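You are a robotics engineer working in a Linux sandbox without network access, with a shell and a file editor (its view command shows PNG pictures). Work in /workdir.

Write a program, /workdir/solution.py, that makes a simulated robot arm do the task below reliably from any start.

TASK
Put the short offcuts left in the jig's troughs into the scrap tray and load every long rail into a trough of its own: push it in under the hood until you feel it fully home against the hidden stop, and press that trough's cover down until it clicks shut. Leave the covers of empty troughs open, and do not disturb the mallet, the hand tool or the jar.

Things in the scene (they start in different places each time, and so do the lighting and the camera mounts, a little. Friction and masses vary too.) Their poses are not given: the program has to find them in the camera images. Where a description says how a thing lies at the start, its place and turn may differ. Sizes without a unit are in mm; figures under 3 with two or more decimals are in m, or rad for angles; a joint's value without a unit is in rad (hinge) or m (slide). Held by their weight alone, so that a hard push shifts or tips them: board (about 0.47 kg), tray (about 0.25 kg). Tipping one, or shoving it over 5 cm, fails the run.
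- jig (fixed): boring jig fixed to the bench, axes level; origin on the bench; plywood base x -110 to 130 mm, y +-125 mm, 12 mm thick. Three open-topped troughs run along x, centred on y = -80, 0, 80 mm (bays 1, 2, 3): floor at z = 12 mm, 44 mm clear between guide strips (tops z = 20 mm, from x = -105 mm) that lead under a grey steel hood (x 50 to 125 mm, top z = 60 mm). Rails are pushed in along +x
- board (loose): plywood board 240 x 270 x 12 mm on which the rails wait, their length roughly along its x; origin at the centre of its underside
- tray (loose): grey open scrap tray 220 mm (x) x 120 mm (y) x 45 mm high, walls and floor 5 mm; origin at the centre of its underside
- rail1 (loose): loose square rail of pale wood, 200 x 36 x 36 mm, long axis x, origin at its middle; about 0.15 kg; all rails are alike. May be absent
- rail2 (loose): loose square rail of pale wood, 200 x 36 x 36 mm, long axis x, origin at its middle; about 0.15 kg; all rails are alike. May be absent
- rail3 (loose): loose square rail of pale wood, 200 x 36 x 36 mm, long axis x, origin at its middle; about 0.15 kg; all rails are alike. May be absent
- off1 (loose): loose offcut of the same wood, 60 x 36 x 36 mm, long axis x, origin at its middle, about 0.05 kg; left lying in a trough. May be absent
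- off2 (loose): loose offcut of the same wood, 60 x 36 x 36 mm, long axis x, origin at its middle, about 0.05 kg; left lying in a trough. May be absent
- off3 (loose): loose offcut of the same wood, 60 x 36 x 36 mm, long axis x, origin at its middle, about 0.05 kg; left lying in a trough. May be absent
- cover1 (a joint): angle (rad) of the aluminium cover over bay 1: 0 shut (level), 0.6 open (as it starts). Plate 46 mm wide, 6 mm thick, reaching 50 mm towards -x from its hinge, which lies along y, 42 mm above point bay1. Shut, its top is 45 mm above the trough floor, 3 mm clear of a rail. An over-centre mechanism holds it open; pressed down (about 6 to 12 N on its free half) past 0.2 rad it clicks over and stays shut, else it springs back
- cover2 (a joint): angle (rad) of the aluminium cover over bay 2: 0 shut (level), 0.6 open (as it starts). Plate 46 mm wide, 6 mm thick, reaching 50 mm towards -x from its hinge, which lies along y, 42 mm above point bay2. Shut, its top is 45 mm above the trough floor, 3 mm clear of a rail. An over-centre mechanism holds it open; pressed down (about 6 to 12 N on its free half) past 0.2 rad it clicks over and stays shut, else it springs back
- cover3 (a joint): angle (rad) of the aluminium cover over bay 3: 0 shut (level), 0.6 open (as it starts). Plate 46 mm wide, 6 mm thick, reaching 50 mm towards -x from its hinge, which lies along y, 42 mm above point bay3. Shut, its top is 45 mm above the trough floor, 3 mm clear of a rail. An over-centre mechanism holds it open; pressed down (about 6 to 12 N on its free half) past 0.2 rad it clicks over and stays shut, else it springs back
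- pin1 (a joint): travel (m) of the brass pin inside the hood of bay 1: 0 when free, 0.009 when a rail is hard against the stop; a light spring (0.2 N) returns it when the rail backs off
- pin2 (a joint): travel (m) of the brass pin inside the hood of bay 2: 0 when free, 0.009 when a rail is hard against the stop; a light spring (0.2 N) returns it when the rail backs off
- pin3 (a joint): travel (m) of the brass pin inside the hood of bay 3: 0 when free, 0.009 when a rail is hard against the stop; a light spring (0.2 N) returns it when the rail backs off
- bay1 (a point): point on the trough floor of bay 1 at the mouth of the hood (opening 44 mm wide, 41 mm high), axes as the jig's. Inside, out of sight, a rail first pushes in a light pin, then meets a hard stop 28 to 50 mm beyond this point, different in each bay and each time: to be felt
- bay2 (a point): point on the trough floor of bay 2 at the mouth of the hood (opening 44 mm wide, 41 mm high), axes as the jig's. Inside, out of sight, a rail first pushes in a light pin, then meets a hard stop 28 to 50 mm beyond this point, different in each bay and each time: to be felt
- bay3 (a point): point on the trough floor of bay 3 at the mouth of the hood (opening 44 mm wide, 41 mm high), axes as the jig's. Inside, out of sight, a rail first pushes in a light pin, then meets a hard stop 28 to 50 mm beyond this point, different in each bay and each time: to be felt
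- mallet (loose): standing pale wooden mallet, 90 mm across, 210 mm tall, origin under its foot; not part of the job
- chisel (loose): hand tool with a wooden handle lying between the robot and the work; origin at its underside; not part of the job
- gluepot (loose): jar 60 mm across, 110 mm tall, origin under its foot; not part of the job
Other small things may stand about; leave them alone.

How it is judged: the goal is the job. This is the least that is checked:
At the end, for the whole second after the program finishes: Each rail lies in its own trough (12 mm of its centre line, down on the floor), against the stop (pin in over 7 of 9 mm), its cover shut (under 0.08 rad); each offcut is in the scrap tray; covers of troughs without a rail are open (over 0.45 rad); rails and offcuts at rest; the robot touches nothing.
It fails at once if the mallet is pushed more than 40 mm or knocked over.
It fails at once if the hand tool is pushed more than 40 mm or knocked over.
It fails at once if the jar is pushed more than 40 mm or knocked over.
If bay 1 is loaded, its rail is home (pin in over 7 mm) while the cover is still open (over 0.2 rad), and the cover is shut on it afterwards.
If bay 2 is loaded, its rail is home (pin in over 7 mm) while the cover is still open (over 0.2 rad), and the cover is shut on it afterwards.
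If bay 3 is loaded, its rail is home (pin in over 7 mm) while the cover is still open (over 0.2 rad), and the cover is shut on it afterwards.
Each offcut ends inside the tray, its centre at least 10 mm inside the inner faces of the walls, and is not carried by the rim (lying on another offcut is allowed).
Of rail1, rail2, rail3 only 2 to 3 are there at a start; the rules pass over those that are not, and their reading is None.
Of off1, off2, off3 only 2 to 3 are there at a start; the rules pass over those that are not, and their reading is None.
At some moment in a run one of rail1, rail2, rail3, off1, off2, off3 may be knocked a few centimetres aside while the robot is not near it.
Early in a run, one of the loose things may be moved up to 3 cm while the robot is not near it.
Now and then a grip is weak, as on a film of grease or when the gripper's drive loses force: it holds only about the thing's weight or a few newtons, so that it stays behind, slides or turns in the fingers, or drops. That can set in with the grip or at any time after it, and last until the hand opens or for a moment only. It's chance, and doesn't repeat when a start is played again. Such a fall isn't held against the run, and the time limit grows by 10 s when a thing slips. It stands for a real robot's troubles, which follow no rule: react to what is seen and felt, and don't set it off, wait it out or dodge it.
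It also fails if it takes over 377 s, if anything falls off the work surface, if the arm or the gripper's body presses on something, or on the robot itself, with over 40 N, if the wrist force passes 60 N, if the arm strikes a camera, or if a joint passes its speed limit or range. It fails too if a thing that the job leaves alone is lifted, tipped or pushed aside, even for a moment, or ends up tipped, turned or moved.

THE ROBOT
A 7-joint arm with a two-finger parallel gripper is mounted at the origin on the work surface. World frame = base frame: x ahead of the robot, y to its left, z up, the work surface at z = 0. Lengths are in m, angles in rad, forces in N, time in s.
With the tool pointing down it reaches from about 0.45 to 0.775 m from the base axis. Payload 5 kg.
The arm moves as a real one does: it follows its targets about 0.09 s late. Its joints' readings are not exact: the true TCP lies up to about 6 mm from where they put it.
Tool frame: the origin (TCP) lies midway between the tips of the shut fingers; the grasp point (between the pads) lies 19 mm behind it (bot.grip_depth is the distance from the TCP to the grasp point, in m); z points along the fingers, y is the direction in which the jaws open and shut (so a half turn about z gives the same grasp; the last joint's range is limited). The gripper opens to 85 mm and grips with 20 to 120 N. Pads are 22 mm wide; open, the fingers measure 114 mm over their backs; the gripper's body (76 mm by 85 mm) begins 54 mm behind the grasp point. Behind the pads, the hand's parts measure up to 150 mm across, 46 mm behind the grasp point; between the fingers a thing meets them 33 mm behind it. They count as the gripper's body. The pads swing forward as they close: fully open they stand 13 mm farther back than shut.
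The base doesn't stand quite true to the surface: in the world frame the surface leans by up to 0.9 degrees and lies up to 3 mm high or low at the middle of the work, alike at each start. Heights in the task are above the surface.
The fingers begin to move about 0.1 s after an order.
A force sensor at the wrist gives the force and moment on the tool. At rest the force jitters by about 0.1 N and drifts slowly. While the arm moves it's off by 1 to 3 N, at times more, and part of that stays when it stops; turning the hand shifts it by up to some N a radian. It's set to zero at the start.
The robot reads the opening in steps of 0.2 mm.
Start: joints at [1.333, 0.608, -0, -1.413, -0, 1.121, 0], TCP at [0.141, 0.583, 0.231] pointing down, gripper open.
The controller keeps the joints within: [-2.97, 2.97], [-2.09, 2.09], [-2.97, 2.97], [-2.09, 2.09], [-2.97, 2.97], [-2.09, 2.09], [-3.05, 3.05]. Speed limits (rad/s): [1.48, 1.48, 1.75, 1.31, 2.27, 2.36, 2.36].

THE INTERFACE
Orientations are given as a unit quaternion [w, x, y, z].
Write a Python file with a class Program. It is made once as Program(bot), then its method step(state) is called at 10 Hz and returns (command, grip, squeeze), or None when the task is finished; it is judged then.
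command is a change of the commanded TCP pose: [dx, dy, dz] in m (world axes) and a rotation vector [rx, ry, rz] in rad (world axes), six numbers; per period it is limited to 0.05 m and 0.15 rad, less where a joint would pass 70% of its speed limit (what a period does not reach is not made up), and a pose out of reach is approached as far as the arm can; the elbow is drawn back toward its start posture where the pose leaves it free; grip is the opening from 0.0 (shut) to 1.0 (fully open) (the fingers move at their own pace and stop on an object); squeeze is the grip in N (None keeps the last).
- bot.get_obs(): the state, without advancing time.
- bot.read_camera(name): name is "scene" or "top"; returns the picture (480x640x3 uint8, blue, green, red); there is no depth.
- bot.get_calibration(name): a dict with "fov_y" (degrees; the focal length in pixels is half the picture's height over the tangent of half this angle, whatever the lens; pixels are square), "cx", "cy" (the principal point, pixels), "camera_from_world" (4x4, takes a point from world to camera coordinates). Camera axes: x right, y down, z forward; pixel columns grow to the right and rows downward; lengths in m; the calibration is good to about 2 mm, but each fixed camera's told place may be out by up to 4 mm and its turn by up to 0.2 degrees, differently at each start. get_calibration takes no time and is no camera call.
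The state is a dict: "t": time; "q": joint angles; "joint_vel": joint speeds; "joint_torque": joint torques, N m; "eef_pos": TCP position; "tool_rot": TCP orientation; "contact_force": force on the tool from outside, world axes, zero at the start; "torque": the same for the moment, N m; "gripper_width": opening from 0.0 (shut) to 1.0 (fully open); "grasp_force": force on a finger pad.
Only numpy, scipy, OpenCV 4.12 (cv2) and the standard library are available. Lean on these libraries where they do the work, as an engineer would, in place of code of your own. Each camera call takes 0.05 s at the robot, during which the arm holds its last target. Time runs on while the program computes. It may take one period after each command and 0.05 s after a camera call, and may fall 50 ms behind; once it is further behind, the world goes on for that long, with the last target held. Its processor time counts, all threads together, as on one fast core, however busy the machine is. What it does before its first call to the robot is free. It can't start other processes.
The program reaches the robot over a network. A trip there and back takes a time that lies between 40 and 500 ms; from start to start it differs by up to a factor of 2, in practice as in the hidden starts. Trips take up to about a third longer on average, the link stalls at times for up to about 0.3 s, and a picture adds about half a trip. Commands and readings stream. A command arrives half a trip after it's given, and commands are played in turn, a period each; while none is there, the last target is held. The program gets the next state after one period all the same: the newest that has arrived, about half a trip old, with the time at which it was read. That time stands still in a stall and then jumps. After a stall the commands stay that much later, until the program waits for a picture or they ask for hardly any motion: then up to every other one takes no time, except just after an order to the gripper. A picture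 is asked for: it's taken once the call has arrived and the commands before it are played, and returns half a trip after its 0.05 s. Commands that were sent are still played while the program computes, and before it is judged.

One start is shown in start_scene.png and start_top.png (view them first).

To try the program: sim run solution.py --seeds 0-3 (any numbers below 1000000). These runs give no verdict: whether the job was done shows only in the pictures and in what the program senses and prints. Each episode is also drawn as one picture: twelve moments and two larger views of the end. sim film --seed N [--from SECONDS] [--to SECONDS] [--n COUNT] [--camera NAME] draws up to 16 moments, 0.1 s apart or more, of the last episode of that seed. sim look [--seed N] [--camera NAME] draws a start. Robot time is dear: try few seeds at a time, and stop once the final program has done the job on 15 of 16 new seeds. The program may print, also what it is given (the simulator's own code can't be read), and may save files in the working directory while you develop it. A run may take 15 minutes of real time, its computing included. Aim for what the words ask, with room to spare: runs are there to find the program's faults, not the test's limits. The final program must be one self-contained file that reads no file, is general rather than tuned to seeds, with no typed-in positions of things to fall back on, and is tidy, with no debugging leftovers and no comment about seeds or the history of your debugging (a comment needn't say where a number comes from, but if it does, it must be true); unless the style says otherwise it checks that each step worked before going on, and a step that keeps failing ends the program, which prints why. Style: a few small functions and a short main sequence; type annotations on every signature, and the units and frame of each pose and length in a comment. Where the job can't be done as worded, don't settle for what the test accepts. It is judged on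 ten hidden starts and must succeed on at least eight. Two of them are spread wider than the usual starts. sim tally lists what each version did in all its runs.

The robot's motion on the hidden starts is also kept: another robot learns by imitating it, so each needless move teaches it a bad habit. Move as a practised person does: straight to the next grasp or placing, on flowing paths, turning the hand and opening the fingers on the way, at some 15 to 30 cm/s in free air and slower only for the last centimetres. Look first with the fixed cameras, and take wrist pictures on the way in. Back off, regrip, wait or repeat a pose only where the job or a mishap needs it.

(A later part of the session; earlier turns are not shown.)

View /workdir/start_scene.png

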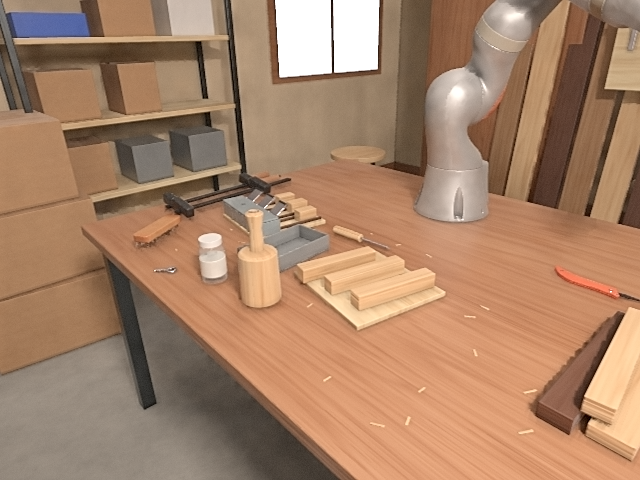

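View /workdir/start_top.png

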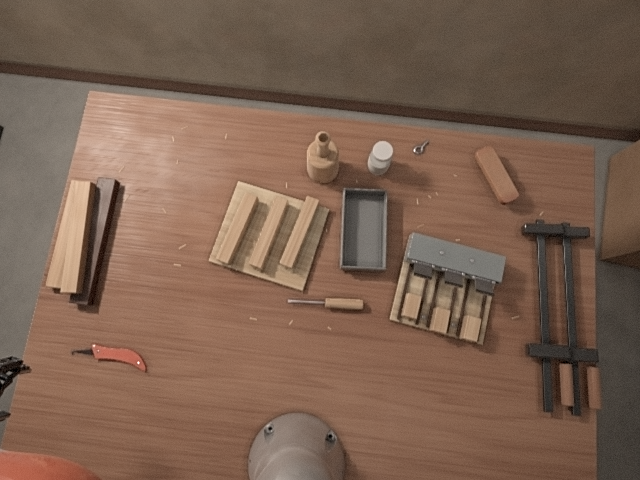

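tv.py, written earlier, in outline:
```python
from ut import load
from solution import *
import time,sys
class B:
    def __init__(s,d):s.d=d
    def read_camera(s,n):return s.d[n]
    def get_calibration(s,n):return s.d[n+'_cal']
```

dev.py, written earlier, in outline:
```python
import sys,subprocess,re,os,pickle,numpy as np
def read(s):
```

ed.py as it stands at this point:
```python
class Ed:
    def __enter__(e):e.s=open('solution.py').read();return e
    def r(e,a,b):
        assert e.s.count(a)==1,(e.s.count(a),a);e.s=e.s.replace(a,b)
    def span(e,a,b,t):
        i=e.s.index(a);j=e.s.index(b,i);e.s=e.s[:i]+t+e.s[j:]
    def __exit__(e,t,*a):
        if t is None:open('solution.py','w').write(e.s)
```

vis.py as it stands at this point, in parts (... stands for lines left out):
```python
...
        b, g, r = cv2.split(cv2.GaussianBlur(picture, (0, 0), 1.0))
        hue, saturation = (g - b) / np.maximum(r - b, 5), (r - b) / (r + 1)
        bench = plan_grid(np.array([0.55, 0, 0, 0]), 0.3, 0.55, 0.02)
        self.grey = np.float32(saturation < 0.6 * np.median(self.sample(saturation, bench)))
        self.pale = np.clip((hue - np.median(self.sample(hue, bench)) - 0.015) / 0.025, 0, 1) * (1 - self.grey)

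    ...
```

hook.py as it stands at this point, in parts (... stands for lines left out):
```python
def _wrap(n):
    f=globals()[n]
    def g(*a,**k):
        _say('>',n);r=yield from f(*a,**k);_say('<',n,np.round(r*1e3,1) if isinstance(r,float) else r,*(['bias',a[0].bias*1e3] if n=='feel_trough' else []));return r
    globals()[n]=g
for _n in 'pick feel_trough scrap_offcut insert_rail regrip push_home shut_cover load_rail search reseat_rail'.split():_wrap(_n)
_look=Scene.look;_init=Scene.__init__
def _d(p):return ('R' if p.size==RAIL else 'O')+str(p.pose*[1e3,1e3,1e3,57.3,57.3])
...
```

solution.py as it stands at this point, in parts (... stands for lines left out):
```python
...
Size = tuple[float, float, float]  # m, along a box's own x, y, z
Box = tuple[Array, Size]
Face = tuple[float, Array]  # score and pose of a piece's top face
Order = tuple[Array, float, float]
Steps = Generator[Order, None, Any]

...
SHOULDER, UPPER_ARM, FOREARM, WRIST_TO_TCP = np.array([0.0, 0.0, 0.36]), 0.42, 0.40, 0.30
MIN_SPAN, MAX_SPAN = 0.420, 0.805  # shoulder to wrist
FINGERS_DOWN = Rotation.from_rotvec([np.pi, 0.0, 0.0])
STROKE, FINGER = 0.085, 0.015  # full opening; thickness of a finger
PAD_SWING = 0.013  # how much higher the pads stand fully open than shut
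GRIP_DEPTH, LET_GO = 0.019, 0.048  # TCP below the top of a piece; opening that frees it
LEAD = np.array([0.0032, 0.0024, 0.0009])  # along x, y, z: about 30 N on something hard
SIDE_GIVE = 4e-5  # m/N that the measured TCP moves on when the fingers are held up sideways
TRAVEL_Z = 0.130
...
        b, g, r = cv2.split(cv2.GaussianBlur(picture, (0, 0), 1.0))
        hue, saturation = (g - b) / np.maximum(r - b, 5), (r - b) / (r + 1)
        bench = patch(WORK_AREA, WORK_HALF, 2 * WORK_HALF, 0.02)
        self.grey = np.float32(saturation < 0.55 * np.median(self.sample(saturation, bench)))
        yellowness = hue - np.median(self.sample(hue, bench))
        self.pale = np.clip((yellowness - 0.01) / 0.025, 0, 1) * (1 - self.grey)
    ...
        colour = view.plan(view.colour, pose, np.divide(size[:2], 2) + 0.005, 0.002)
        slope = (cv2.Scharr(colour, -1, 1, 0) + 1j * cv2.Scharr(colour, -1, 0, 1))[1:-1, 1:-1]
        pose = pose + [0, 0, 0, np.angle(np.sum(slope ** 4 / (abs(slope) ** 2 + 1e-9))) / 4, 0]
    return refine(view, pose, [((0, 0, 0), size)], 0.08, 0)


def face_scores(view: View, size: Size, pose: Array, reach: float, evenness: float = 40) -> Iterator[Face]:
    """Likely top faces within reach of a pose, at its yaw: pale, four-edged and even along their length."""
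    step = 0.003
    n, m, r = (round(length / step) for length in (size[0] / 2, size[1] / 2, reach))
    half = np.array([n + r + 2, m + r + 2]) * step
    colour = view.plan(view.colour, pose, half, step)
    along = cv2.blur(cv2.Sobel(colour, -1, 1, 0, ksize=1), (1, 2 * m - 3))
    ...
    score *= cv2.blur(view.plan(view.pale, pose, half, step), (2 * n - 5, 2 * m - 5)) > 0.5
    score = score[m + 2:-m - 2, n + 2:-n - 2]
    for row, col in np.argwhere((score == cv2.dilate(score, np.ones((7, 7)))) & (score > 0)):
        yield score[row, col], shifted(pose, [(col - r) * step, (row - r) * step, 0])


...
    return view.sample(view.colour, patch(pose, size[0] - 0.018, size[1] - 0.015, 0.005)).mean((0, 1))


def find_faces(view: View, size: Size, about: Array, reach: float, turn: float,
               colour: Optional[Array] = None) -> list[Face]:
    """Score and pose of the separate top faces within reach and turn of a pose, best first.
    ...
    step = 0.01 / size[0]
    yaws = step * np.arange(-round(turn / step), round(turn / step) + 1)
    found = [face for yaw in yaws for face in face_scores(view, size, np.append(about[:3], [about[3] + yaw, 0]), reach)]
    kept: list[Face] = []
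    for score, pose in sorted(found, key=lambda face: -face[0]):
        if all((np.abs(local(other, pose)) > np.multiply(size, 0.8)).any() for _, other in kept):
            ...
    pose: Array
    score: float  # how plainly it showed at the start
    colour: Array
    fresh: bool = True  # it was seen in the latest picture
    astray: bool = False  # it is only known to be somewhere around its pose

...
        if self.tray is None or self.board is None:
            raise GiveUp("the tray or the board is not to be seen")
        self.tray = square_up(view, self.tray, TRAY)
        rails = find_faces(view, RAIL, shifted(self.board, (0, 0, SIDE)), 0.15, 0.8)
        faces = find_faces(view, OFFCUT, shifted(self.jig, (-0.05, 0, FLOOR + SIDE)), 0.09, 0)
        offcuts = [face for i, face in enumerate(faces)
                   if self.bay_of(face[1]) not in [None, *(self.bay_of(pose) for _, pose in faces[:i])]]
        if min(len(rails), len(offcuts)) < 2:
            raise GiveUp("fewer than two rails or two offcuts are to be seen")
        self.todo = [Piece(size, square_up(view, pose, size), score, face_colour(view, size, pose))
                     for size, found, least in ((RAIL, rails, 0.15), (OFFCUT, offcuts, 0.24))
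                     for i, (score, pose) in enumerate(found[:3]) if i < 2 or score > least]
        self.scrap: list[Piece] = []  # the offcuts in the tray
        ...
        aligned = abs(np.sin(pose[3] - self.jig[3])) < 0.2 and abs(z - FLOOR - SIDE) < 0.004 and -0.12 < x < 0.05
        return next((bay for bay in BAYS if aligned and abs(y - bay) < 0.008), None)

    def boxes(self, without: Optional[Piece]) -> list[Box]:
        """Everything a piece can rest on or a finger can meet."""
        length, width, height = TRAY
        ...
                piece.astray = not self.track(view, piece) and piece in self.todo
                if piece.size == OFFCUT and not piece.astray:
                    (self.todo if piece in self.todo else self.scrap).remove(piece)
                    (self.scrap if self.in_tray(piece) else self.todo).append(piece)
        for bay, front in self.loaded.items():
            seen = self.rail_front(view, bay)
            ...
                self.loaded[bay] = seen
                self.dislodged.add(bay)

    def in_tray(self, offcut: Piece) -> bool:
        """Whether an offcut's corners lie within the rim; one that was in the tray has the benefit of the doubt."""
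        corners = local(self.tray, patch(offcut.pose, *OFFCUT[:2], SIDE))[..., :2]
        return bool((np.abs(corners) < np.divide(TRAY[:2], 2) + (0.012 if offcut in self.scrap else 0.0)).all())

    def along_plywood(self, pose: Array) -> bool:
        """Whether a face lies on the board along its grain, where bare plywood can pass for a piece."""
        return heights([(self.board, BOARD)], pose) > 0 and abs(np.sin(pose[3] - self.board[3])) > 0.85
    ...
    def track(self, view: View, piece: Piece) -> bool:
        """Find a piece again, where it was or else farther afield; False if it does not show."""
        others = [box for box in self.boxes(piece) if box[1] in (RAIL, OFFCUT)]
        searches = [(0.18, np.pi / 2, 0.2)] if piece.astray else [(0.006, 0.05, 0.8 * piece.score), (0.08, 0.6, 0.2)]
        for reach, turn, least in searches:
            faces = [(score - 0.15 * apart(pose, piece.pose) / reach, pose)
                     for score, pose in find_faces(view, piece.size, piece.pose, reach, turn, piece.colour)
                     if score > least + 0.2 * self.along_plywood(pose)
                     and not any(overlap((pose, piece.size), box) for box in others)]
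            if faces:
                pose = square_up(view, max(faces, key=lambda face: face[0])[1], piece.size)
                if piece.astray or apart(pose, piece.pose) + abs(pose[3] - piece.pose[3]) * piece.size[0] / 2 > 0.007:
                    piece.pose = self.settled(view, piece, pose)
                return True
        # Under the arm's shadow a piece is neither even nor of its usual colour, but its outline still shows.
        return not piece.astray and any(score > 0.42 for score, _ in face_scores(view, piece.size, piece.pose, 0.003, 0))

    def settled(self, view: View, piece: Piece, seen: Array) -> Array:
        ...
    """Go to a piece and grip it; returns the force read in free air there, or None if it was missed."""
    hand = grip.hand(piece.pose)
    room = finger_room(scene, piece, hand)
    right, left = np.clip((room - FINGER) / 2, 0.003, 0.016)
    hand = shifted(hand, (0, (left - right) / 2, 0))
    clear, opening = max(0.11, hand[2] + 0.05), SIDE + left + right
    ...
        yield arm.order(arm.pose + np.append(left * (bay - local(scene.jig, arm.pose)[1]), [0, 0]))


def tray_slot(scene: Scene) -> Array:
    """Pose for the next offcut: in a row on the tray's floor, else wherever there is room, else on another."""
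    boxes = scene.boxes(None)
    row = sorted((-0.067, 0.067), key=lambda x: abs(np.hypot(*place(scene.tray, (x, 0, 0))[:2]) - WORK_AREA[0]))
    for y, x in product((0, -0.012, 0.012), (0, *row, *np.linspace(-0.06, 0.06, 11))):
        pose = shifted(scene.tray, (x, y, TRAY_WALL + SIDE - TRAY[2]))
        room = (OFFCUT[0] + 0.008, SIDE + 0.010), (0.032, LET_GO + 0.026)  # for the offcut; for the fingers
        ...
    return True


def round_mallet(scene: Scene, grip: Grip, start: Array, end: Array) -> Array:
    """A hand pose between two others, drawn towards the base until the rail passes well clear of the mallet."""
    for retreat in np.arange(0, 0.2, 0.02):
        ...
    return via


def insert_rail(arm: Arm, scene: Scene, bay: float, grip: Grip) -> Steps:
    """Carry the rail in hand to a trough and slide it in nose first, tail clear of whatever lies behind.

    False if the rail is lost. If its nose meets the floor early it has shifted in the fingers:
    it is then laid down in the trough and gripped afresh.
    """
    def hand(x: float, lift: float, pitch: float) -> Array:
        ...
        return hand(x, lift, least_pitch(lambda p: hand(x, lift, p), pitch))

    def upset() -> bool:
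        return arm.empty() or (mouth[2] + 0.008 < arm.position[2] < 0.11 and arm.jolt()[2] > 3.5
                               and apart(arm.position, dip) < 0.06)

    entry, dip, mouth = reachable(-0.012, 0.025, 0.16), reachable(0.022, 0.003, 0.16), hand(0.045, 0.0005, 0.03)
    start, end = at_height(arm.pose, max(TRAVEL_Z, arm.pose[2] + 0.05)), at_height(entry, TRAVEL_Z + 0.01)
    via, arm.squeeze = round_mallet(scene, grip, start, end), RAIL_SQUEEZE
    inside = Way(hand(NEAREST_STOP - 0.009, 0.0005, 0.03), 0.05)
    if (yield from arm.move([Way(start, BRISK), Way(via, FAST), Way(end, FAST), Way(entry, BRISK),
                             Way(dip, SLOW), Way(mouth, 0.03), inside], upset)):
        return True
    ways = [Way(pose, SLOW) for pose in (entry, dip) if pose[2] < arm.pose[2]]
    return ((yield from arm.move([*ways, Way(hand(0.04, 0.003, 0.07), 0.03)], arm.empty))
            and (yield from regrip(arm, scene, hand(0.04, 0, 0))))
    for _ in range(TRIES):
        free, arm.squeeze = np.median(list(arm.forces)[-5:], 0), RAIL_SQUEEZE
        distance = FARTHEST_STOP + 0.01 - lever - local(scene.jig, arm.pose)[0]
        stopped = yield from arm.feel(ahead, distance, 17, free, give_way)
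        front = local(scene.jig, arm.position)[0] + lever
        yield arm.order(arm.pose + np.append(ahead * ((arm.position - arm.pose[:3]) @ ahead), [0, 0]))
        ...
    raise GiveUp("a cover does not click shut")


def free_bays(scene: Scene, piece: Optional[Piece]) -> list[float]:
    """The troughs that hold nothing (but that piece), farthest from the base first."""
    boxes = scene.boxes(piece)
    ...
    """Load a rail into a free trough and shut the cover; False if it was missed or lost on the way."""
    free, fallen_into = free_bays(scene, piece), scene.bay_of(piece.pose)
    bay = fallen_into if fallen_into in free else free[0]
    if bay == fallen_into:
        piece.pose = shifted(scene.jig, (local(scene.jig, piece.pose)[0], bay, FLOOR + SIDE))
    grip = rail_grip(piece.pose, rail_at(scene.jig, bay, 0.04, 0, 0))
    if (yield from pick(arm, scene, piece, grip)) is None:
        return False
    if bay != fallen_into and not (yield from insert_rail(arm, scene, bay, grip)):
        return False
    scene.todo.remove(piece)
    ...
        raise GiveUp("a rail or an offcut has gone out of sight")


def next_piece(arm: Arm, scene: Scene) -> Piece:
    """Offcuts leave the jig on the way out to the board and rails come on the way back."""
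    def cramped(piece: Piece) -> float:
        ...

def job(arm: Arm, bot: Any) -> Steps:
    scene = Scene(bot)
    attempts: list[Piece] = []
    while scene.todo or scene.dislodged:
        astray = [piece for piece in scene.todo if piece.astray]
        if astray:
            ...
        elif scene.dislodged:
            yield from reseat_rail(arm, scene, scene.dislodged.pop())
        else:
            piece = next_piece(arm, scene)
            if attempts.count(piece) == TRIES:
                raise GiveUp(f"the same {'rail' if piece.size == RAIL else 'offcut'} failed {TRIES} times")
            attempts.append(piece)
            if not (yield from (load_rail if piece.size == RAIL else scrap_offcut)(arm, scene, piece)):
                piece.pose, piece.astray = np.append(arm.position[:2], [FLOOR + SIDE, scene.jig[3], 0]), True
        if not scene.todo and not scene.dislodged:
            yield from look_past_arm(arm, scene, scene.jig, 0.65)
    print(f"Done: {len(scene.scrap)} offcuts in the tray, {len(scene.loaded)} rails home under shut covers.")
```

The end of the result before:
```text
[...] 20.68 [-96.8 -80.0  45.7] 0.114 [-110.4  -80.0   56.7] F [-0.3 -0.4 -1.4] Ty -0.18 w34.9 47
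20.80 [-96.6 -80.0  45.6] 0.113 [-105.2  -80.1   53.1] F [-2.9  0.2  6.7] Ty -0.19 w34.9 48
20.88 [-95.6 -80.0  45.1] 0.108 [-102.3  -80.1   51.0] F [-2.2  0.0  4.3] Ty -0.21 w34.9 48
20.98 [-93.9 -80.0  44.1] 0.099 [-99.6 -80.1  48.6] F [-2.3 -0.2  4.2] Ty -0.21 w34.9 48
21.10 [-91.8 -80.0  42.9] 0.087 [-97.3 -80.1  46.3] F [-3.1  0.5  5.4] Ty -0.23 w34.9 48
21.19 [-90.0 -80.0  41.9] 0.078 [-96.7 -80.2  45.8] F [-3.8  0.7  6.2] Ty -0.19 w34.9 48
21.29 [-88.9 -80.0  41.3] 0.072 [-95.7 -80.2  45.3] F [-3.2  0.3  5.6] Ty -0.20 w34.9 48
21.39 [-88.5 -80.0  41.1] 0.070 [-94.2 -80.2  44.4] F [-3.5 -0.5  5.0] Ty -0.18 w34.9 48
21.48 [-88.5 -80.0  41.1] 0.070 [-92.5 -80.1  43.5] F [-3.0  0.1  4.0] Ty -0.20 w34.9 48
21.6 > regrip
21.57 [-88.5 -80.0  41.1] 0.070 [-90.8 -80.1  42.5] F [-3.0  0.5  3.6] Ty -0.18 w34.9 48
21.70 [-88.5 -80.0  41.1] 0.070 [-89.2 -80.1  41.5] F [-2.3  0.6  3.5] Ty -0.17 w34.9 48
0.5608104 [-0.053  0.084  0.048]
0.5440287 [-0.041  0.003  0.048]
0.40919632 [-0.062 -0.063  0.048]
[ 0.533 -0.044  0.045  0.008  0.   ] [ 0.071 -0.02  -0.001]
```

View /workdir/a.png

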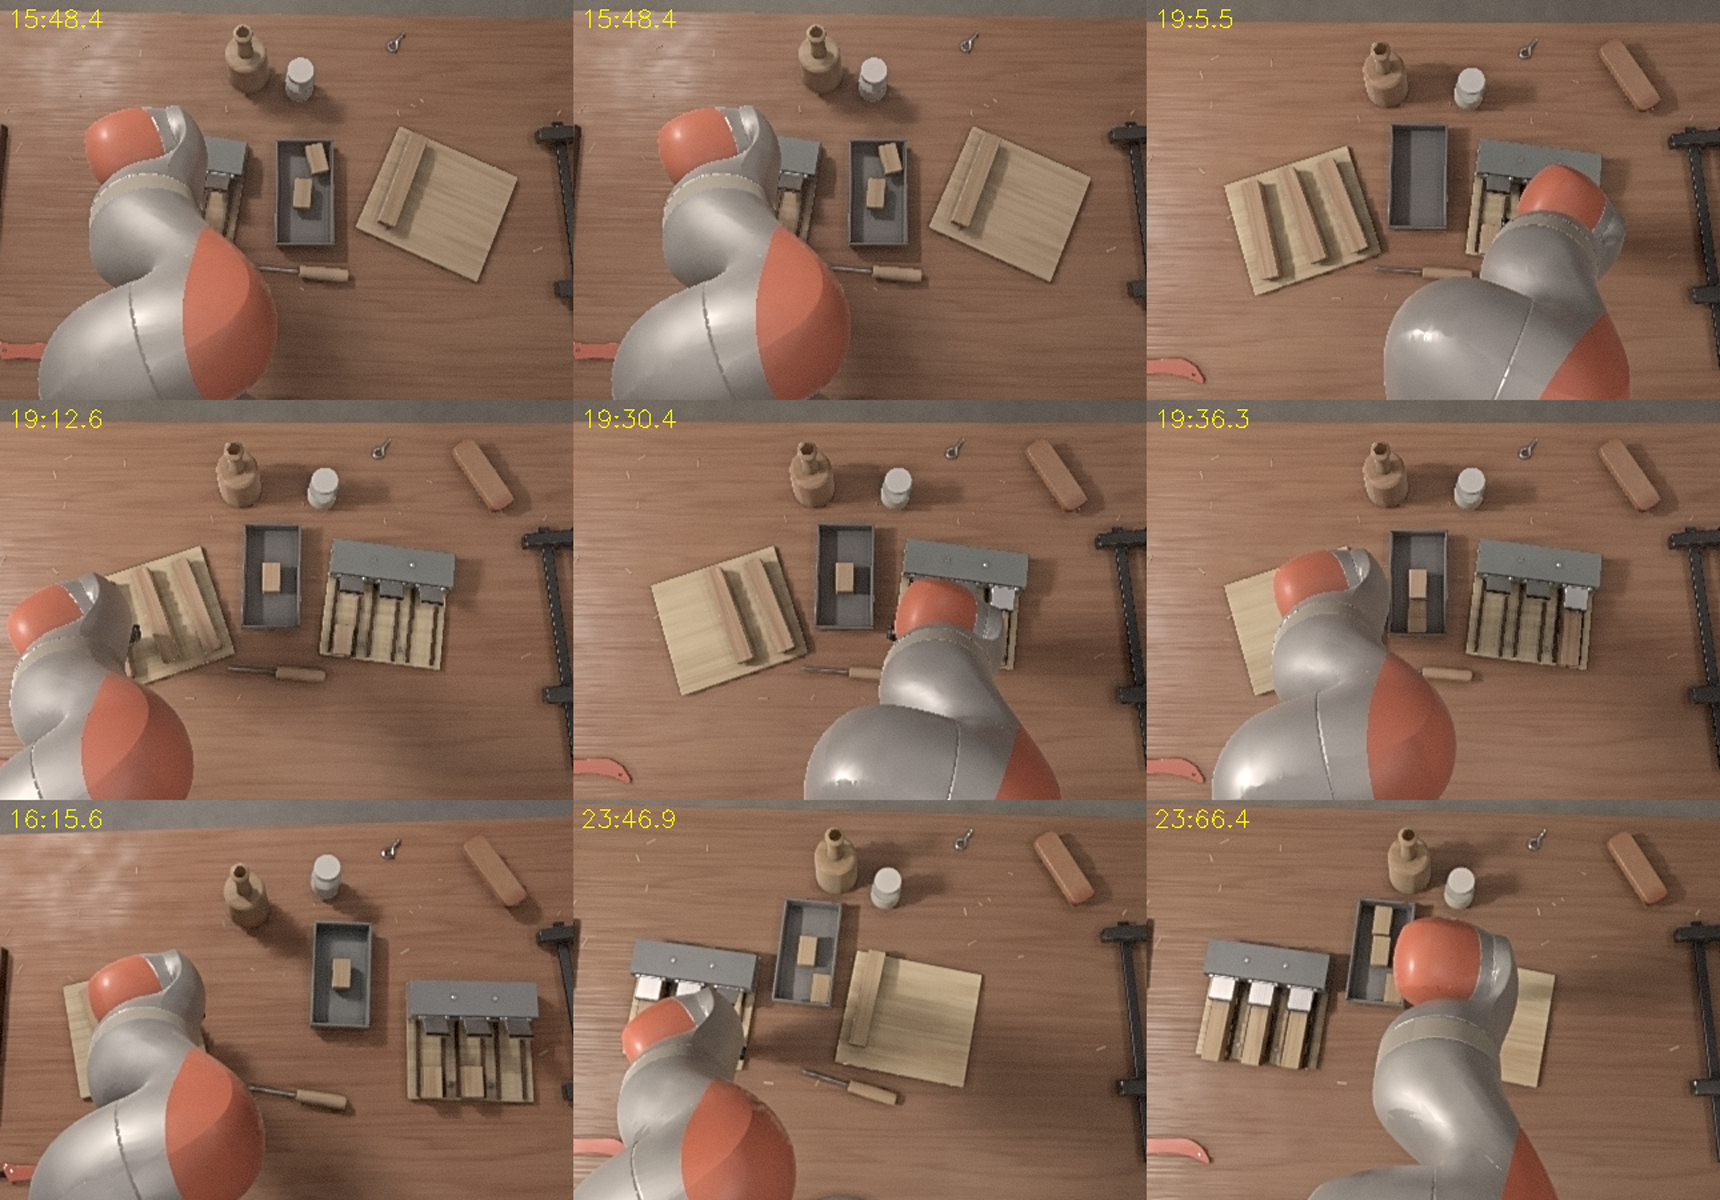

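```bash
cd /workdir; python3 - <<'E'
from tv import *
from dev import read
import solution
def V(p):return View(B({'top':p[3],'top_cal':p[4]}),'top')
O=[]
for s in (2,7,12,13,15,16,17,18,19,20,21,22):
    L=read(s);P=[x for x in L if x[0]=='pic'];S=Scene(B({'top':P[0][3],'top_cal':P[0][4],'scene':P[1][3],'scene_cal':P[1][4]}))
    v=V(P[0]);b=find_blob(v,v.grey,.045,TRAY,.04)
    print(s,'tray',(b-S.tray)[:2]*1e3,(refine(v,refine(v,S.tray,[((0,0,0),TRAY)],.5,0),[((0,0,0),TRAY)],.5,0)-S.tray)[:2]*1e3,'off coarse-ref',[round((f[1]-p.pose)[0]*1e3) for p in S.todo if p.size==OFFCUT for f in find_faces(v,OFFCUT,p.pose,.012,0)[:1]])
    im=v.plan(P[0][3],S.tray,np.array([.14,.08]),.0005);cv2.rectangle(im,(60,40),(500,280),(0,255,0),1);O.append(im)
cv2.imwrite('a.png',np.vstack([np.hstack(O[i:i+3]) for i in range(0,12,3)]))
print([x[1] for x in read(15) if x[0]=='ev'][0],[x[1] for x in read(15) if x[0]=='ev'][-6:])
E
```

View /workdir/a.png

```text
2 tray [-1.1 -0.7] [0. 0.] off coarse-ref [0, 3]
7 tray [-1.1 -1.9] [ 0.  -0.4] off coarse-ref [-3, 0, 0]
12 tray [-0.7 -0.7] [0. 0.] off coarse-ref [0, 0, 0]
13 tray [-0.4 -1.9] [0.7 0. ] off coarse-ref [0, 0]
15 tray [-5.4 -0.4] [3.8 0. ] off coarse-ref [0, 0]
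16 tray [-2.3 -1.1] [ 0.  -0.4] off coarse-ref [0, 0, 0]
17 tray [ 0.7 -1.9] [0. 0.] off coarse-ref [0, 0, 0]
18 tray [-0.7 -1.5] [ 0.  -0.4] off coarse-ref [0, 0, 0]
19 tray [-3.4 -1.5] [-0.8  0. ] off coarse-ref [3, -3]
20 tray [ 0.  -0.4] [0. 0.] off coarse-ref [0, 0, 0]
21 tray [-4.6 -3.8] [-0.4  0. ] off coarse-ref [0, 0, 0]
22 tray [-3.8 -1.1] [0. 0.] off coarse-ref [0, -3]
0.0 INIT jig [529.4 214.7   0.   -7.8   0. ] R[ 564.4 -245.9   48.   -21.6    0. ]0.54 R[ 487.7 -417.2   48.   -24.9    0. ]0.48 R[ 511.2 -313.5   48.   -26.     0. ]0.41 O[464.2 223.1  48.   -9.5   0. ]0.62 O[477.5 305.6  48.   -7.1   0. ]0.55 ['48.4 < shut_cover None', '48.4 MOVED O[606.2 -69.6  41.   14.1   0. ] [  7.3 -25.9   0.   14.    0. ] astray False False', '48.4 look RO ', '48.4 < load_rail True', '48.4 > scrap_offcut', '48.4 > pick']
```

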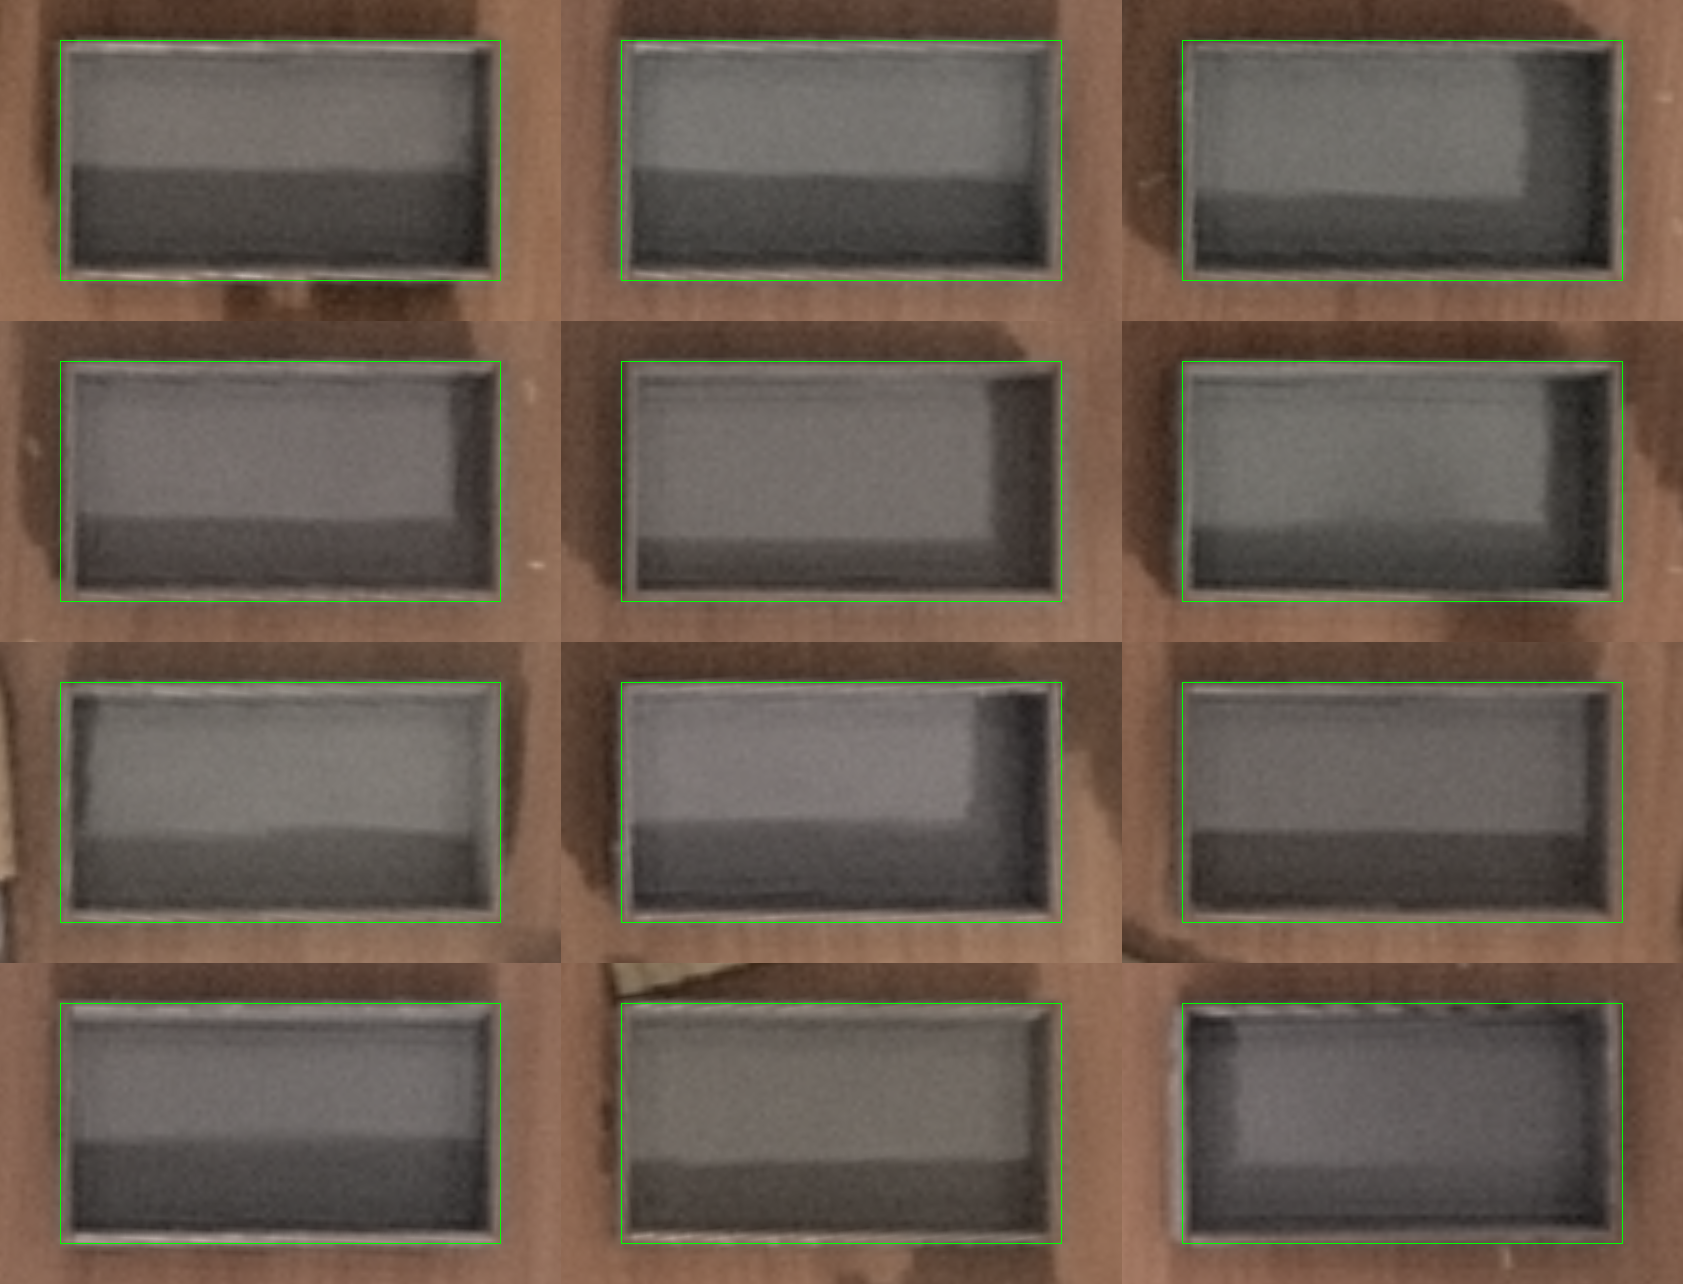

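```bash
cd /workdir; python3 - <<'E'
from ed import Ed
with Ed() as e:
    e.r("< 0.55 * np.median","< 0.6 * np.median")
    e.r("""0]
    return refine(view, pose, [((0, 0, 0), size)], 0.08, 0)""","""0]
        pose = refine(view, pose, [((0, 0, 0), size)], 0.08 if size == RAIL else 0.4, 0)
    return pose""")
    e.r("pose: Array, reach: float, evenness","pose: Array, reach: Reach, evenness")
    e.r("about: Array, reach: float, turn","about: Array, reach: Reach, turn")
    e.r("Order = tuple","Reach = tuple[float, float]  # m, how far to search along a pose's own x and y\nOrder = tuple")
    e.r("n, m, r = (round(length / step) for length in (size[0] / 2, size[1] / 2, reach))","n, m, nx, ny = (round(length / step) for length in (size[0] / 2, size[1] / 2, *reach))")
    e.r("[n + r + 2, m + r + 2]","[n + nx + 2, m + ny + 2]");e.r("(col - r) * step, (row - r)","(col - nx) * step, (row - ny)")
    e.r("SIDE)), 0.15, 0.8)","SIDE)), (0.12, 0.15), 0.8)")
    e.span("        faces = find_faces(view, OFFCUT, shifted","        if min(len(rails)",'''        lanes = [shifted(self.jig, (-0.06, bay, FLOOR + SIDE)) for bay in BAYS]
        faces = [face for lane in lanes for face in find_faces(view, OFFCUT, lane, (0.036, 0.006), 0)[:1]]
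        offcuts = ranked(view, OFFCUT, faces, None)
''')
    e.span("def find_faces","    kept: list",'''def find_faces(view: View, size: Size, about: Array, reach: Reach, turn: float,
               colour: Optional[Array] = None) -> list[Face]:
    """The separate top faces within reach and turn of a pose, best first."""
    step = 0.01 / size[0]
    yaws = about[3] + step * np.arange(-round(turn / step), round(turn / step) + 1)
    found = [face for yaw in yaws for face in face_scores(view, size, np.append(about[:3], [yaw, 0]), reach)]
    return ranked(view, size, found, colour)


def ranked(view: View, size: Size, found: list[Face], colour: Optional[Array]) -> list[Face]:
    """The separate faces, best first, marked down for differing from a colour (by default the plainest face's)."""
''')
    e.r("(OFFCUT, offcuts, 0.24)","(OFFCUT, offcuts, 0.22)")
    e.r("Piece(size, square_up(view, pose, size), score","Piece(size, self.exact(view, pose, size), score")
    e.r("pose = square_up(view, max(faces","pose = self.exact(view, max(faces")
    e.r("    def boxes(",'''    def exact(self, view: View, pose: Array, size: Size) -> Array:
        """The pose of a piece from that of its roughly found face; a trough that it lies in lines it up."""
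        squared = square_up(view, pose, size)
        bay = self.bay_of(np.append(pose[:3], squared[3:]))
        return squared if bay is None else shifted(self.jig, (local(self.jig, pose)[0], bay, FLOOR + SIDE))

    def boxes(''')
    e.span("        searches = [","        for reach, turn, least",'''        searches = [((0.006, 0.006), 0.05, 0.75 * piece.score), ((0.08, 0.006), 0, 0.75 * piece.score),
                    ((0.09, 0.09), 0.6, 0.2)] if not piece.astray else [((0.18, 0.18), np.pi / 2, 0.2)]
''')
    e.r("piece.pose) / reach,","piece.pose) / reach[0],")
    e.r("        return not piece.astray and any(score > 0.42 for score, _ in face_scores(view, piece.size, piece.pose, 0.003, 0))",
        "        outlines = face_scores(view, piece.size, piece.pose, (0.003, 0.003), evenness=0)\n        return not piece.astray and any(score > 0.42 for score, _ in outlines)")
    e.span("    def in_tray","    def along_plywood",'''    def in_tray(self, offcut: Array) -> bool:
        """Whether an offcut at that pose is within the tray's walls, on its floor or else clear of its rim."""
        beyond = np.abs(local(self.tray, patch(offcut, *OFFCUT[:2], SIDE))[..., :2]) - np.divide(TRAY[:2], 2)
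        return beyond.max() < (0.015 if offcut[2] < TRAY[2] else 0.004)

''')
    e.r("self.in_tray(piece)","self.in_tray(piece.pose)")
    e.span("def tray_slot","def round_mallet",'''def tray_slot(scene: Scene) -> tuple[Array, Array]:
    """Poses at which the next offcut comes down into the tray, with room around it, and at which it is left.

    It is slid up to the end of the row if that is needed to fit three; with no room left it goes on top of another.
    """
    boxes = scene.boxes(None)
    xs = np.linspace(0.11, -0.11, 111) * np.copysign(1, WORK_AREA[0] - scene.tray[0])  # tray frame
    ys = np.linspace(-0.048, 0.048, 25)
    taken = heights(boxes, place(scene.tray, np.stack(np.meshgrid(xs, ys, 0), -1)))[..., 0] > 2 * TRAY_WALL
    for y in (0, -0.012, 0.012):
        margin = np.min([np.abs(xs - np.c_[np.append(xs[[0, -1]], xs[taken[abs(ys - y) < width].any(0)])]).min(0) - length
                         for length, width in ((OFFCUT[0] / 2, 0.024), (0.012, 0.038))], 0)  # the offcut; the fingers
        if margin.max() > 0.003:
            enter = xs[np.argmax(margin >= min(margin.max(), 0.028))]
            packing = 0 < sum(piece.size == OFFCUT for piece in scene.todo) - 1 >= 2 - len(scene.scrap)
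            leave = xs[np.argmax(margin > 0.001)] if packing else enter
            return tuple(shifted(scene.tray, (x, y, TRAY_WALL + SIDE - TRAY[2])) for x in (enter, leave))
    x, y, _ = min((local(scene.tray, piece.pose) for piece in scene.scrap), key=np.linalg.norm, default=np.zeros(3))
    pose = shifted(scene.tray, (np.clip(x, -0.06, 0.06), np.clip(y, -0.025, 0.025), 0))
    pose = at_height(pose, heights(boxes, patch(pose, *OFFCUT[:2], 0.004)).max() + SIDE)
    return pose, pose


def from_under_cover(arm: Arm, scene: Scene, piece: Piece) -> Array:
    """The hand pose, a little higher, from which the piece just gripped can rise without catching on a cover."""
    x, y, _ = local(scene.jig, shifted(piece.pose, (piece.size[0] / 2, 0, 0)))
    under = abs(y) < BASE[1][1] / 2 and -0.005 < x < HINGE[0] and piece.pose[2] < 0.065
    return arm.pose + np.append(attitude(scene.jig).apply([-(x + 0.005) * under, 0, 0.004]), [0, 0])


def scrap_offcut(arm: Arm, scene: Scene, piece: Piece) -> Steps:
    """Move an offcut to the tray; False if it was missed or lost on the way."""
    bay = scene.bay_of(piece.pose)
    ahead = 0.0 if bay is None else np.clip(-0.030 - local(scene.jig, piece.pose)[0], -0.026, 0)  # clear of the cover
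    ends = piece.pose, *tray_slot(scene)
    grip = Grip(ahead, max(least_pitch(lambda lean: Grip(ahead, lean).hand(end)) for end in ends))
    free = yield from pick(arm, scene, piece, grip)
    if free is None:
        return False
    if bay is not None and not arm.calibrated:
        yield from feel_trough(arm, scene, bay, free)
    out, (enter, leave) = from_under_cover(arm, scene, piece), tray_slot(scene)
    low, down = grip.hand(shifted(enter, (0, 0, 0.02))), grip.hand(shifted(leave, (0, 0, 0.007)))
    if not (yield from arm.move([Way(out, SLOW), Way(at_height(out, TRAVEL_Z), BRISK),
                                 Way(at_height(low, TRAVEL_Z - 0.01), FAST), Way(low, BRISK), Way(down, SLOW)],
                                arm.empty)):
        return False
    scene.todo.remove(piece)
    scene.scrap.append(piece)
    piece.pose, arm.opening = leave, LET_GO
    yield from arm.wait(1)
    scene.look(arm.pose)
    return True


''')
    e.r("packing = 0 < sum(piece.size == OFFCUT for piece in scene.todo) - 1 >= 2 - len(scene.scrap)\n            leave = xs[np.argmax(margin > 0.001)] if packing else enter",
        "leave = xs[np.argmax((margin > 0.001) & (abs(xs - enter) < 0.03))] if packing else enter")
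    e.r("    boxes = scene.boxes(None)\n    xs","    boxes = scene.boxes(None)\n    packing = len(scene.scrap) < 2 and sum(piece.size == OFFCUT for piece in scene.todo + scene.scrap) > 2\n    xs")
    e.r("def insert_rail(arm: Arm, scene: Scene, bay","def insert_rail(arm: Arm, scene: Scene, piece: Piece, bay")
    e.r("insert_rail(arm, scene, bay, grip)","insert_rail(arm, scene, piece, bay, grip)")
    e.r("[Way(start, BRISK), Way(via, FAST), Way(end, FAST), Way(entry, BRISK),\n                             Way(dip","[Way(from_under_cover(arm, scene, piece), SLOW), Way(start, BRISK), Way(via, FAST),\n                             Way(end, FAST), Way(entry, BRISK), Way(dip")
    e.span("        return arm.empty() or (mouth","\n    entry, dip",'''        lowering = mouth[2] + 0.008 < arm.position[2] < 0.11 and apart(arm.position, dip) < 0.06
        return arm.empty() or (lowering and (arm.jolt()[2] > 3.5 or arm.pad_force > RAIL_SQUEEZE + 4))
''')
    e.r("If its nose meets the floor early it has shifted in the fingers:\n    it is then laid down","If its nose meets the floor early, or the pads bear harder than they\n    should, it has shifted in the fingers: it is then laid down")
    e.r("    if bay == fallen_into:\n        piece.pose = shifted(scene.jig, (local(scene.jig, piece.pose)[0], bay, FLOOR + SIDE))\n","")
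    e.r("[0.0032, 0.0024, 0.0009]","[0.0028, 0.0024, 0.0009]");e.r("distance, 17,","distance, 15,")
    e.r("0.085, 0.015  # full opening; thickness of a finger","0.085, 0.011  # full opening; thickness of a fingertip")
    e.r("    right, left = np.clip((room","    if room.min() < FINGER:\n        raise GiveUp(\"there is no room for the fingers beside a piece\")\n    right, left = np.clip((room")
    e.r("def free_bays",'''def part_rails(arm: Arm, scene: Scene, pair: Sequence[Piece]) -> Steps:
    """Open a gap between two rails: the shut fingers push the foremost on, then sweep the other's tail aside."""
    rear, fore = sorted(pair, key=lambda piece: local(pair[0].pose, piece.pose)[0])
    x, y, _ = local(fore.pose, shifted(rear.pose, (-RAIL[0] / 2 + 0.015, 0, 0)))  # the other's tail, frame of fore
    side, behind = np.copysign(1, y), -RAIL[0] / 2 - 0.022
    down, beside, aside = (shifted(fore.pose, (*point, -0.022)) for point in (
        (min(x, behind), y - side * 0.042), (x, y - side * 0.042), (x, y + side * 0.035)))
    yield from arm.move([Way(at_height(arm.pose, max(arm.pose[2], 0.11)), BRISK), Way(at_height(down, 0.11), FAST, 0.0),
                         Way(down, BRISK), Way(beside, SLOW), Way(aside, SLOW)])
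    rear.astray = fore.astray = True


def free_bays''')
    e.span("def next_piece","def job",'''def rail_room(scene: Scene, piece: Piece) -> float:
    """The free width on the tighter side of a rail, where it is to be gripped."""
    return finger_room(scene, piece, rail_grip(piece.pose).hand(piece.pose)).min()


def next_piece(arm: Arm, scene: Scene) -> Piece:
    """Offcuts leave the jig on the way out to the board, and rails come on the way back."""
    offcuts = [p for p in scene.todo if p.size == OFFCUT]
    rails = [p for p in scene.todo if p.size == RAIL and free_bays(scene, p)]
    if offcuts and (not rails or len(scene.scrap) <= len(scene.loaded) or not arm.calibrated):
        return max(offcuts, key=lambda p: (scene.bay_of(p.pose) is None, abs(p.pose[1])))
    if not rails:
        raise GiveUp("no trough is free for the next rail")
    return min(rails, key=lambda p: (-min(rail_room(scene, p), 0.03), not p.fresh, apart(p.pose, scene.jig)))


def put_away(arm: Arm, scene: Scene, piece: Piece) -> Steps:
    """One attempt at a piece; if it is missed or lost it goes astray where the hand then is."""
    piece.attempts += 1
    if piece.attempts > TRIES:
        raise GiveUp(f"the same {'rail' if piece.size == RAIL else 'offcut'} failed {TRIES} times")
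    rails = sorted((p for p in scene.todo if p.size == RAIL and apart(p.pose, piece.pose) < 0.12),
                   key=lambda p: abs(local(p.pose, rail_grip(piece.pose).hand(piece.pose))[1]))
    if piece.size == RAIL and len(rails) > 1 and rail_room(scene, piece) < 2 * FINGER:
        yield from part_rails(arm, scene, rails[:2])
    elif not (yield from (load_rail if piece.size == RAIL else scrap_offcut)(arm, scene, piece)):
        piece.pose, piece.astray = np.append(arm.position[:2], [FLOOR + SIDE, scene.jig[3], 0]), True


''')
    e.span("            piece = next_piece(arm, scene)","        if not scene.todo and not","            yield from put_away(arm, scene, next_piece(arm, scene))\n")
    e.r("    attempts: list[Piece] = []\n","");e.r("    fresh: bool","    attempts: int = 0\n    fresh: bool")
    e.r("def part_rails(arm: Arm, scene: Scene,","def part_rails(arm: Arm,");e.r("part_rails(arm, scene,","part_rails(arm,")
E
sed -i "s/search reseat_rail/search reseat_rail part_rails/; s/if n=='feel_trough' else \[\]/if n=='feel_trough' else [round(a[1].loaded[a[2]]*1e3)] if n=='push_home' else []/" hook.py; sed -i 's/|reseat/|reseat|part/' dev.py
cat > chk.py <<'E'
from tv import *
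NO[16]=3;NO[19]=2
for i in range(24):
    d=load(i);S=Scene(B(d));v=View(B(d),'top');n=sum(p.size==RAIL for p in S.todo)
    F=ranked(v,OFFCUT,[f for b in BAYS for f in find_faces(v,OFFCUT,shifted(S.jig,(-.06,b,.048)),(.036,.006),0)[:1]],None)
    print(i,n==NR[i],len(S.todo)-n==NO[i],NO[i],np.array([f[0] for f in F]),NR[i],np.array([f[0] for f in find_faces(v, RAIL, shifted(S.board, (0, 0, SIDE)), (0.12, 0.15), 0.8)[:4]]),np.array([rail_room(S,p) for p in S.todo[:n]]),[local(S.tray,p)[0].round(3).item() for p in tray_slot(S)])
E
python3 chk.py
```

```text
0 True True 3 [0.643 0.572 0.426] 3 [0.541 0.446 0.432] [0.048 0.046 0.048] [-0.044, -0.072]
1 True True 2 [0.557 0.233] 2 [ 0.575  0.424 -0.132 -0.155] [0.048 0.046] [-0.044, -0.044]
2 True True 2 [0.577 0.533] 2 [ 0.566  0.341 -0.057] [0.046 0.044] [0.044, 0.044]
3 True True 2 [0.663 0.597] 3 [ 0.554  0.49   0.488 -0.037] [0.048 0.048 0.048] [0.044, 0.044]
4 True True 2 [0.6   0.523] 3 [0.554 0.488 0.388] [0.048 0.04  0.04 ] [0.044, 0.044]
5 True True 2 [0.624 0.572 0.024] 2 [ 0.502  0.359 -0.088 -0.175] [0.048 0.048] [-0.044, -0.044]
6 True True 3 [0.697 0.557 0.508] 3 [0.583 0.528 0.486] [0.048 0.048 0.048] [0.044, 0.072]
7 True True 3 [0.533 0.437 0.396] 3 [0.694 0.463 0.419 0.036] [0.044 0.046 0.048] [0.044, 0.072]
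8 True True 2 [0.659 0.591] 3 [0.578 0.484 0.381] [0.042 0.048 0.042] [-0.044, -0.044]
9 True True 2 [0.607 0.542] 3 [0.573 0.533 0.518] [0.048 0.048 0.048] [0.044, 0.044]
10 True True 3 [0.582 0.509 0.448] 3 [0.49  0.469 0.429] [0.048 0.048 0.048] [-0.044, -0.072]
11 True True 2 [0.639 0.585] 3 [0.66  0.565 0.531] [0.048 0.044 0.042] [0.044, 0.044]
12 True True 3 [0.622 0.46  0.406] 3 [ 0.551  0.448  0.379 -0.134] [0.038 0.042 0.048] [0.044, 0.072]
13 True True 2 [0.608 0.502] 2 [ 0.433  0.275 -0.165 -0.167] [0.048 0.048] [0.044, 0.044]
14 True True 3 [0.576 0.547 0.426] 3 [ 0.621  0.581  0.567 -0.079] [0.046 0.048 0.046] [-0.044, -0.072]
15 True True 2 [ 0.591  0.505 -0.006] 3 [0.537 0.481 0.412] [0.046 0.048 0.044] [0.044, 0.044]
16 True True 3 [0.653 0.577 0.533] 2 [ 0.514  0.479 -0.148] [0.048 0.048] [-0.044, -0.072]
17 True True 3 [0.651 0.555 0.554] 3 [0.619 0.598 0.545 0.025] [0.04  0.04  0.048] [0.044, 0.072]
18 True True 3 [0.567 0.506 0.457] 3 [0.605 0.423 0.362 0.004] [0.048 0.048 0.048] [0.044, 0.072]
19 True True 2 [0.508 0.393] 3 [ 0.609  0.492  0.457 -0.019] [0.048 0.048 0.048] [-0.044, -0.044]
20 True True 3 [0.557 0.481 0.371] 3 [0.631 0.538 0.449] [0.038 0.034 0.038] [0.044, 0.072]
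21 True True 3 [0.583 0.532 0.463] 3 [0.48  0.461 0.421] [0.048 0.048 0.048] [-0.044, -0.072]
22 True True 2 [0.562 0.51 ] 2 [ 0.503  0.253 -0.058] [0.048 0.048] [-0.044, -0.044]
23 True True 3 [0.665 0.591 0.464] 3 [0.52  0.413 0.387] [0.048 0.048 0.048] [-0.044, -0.072]
```

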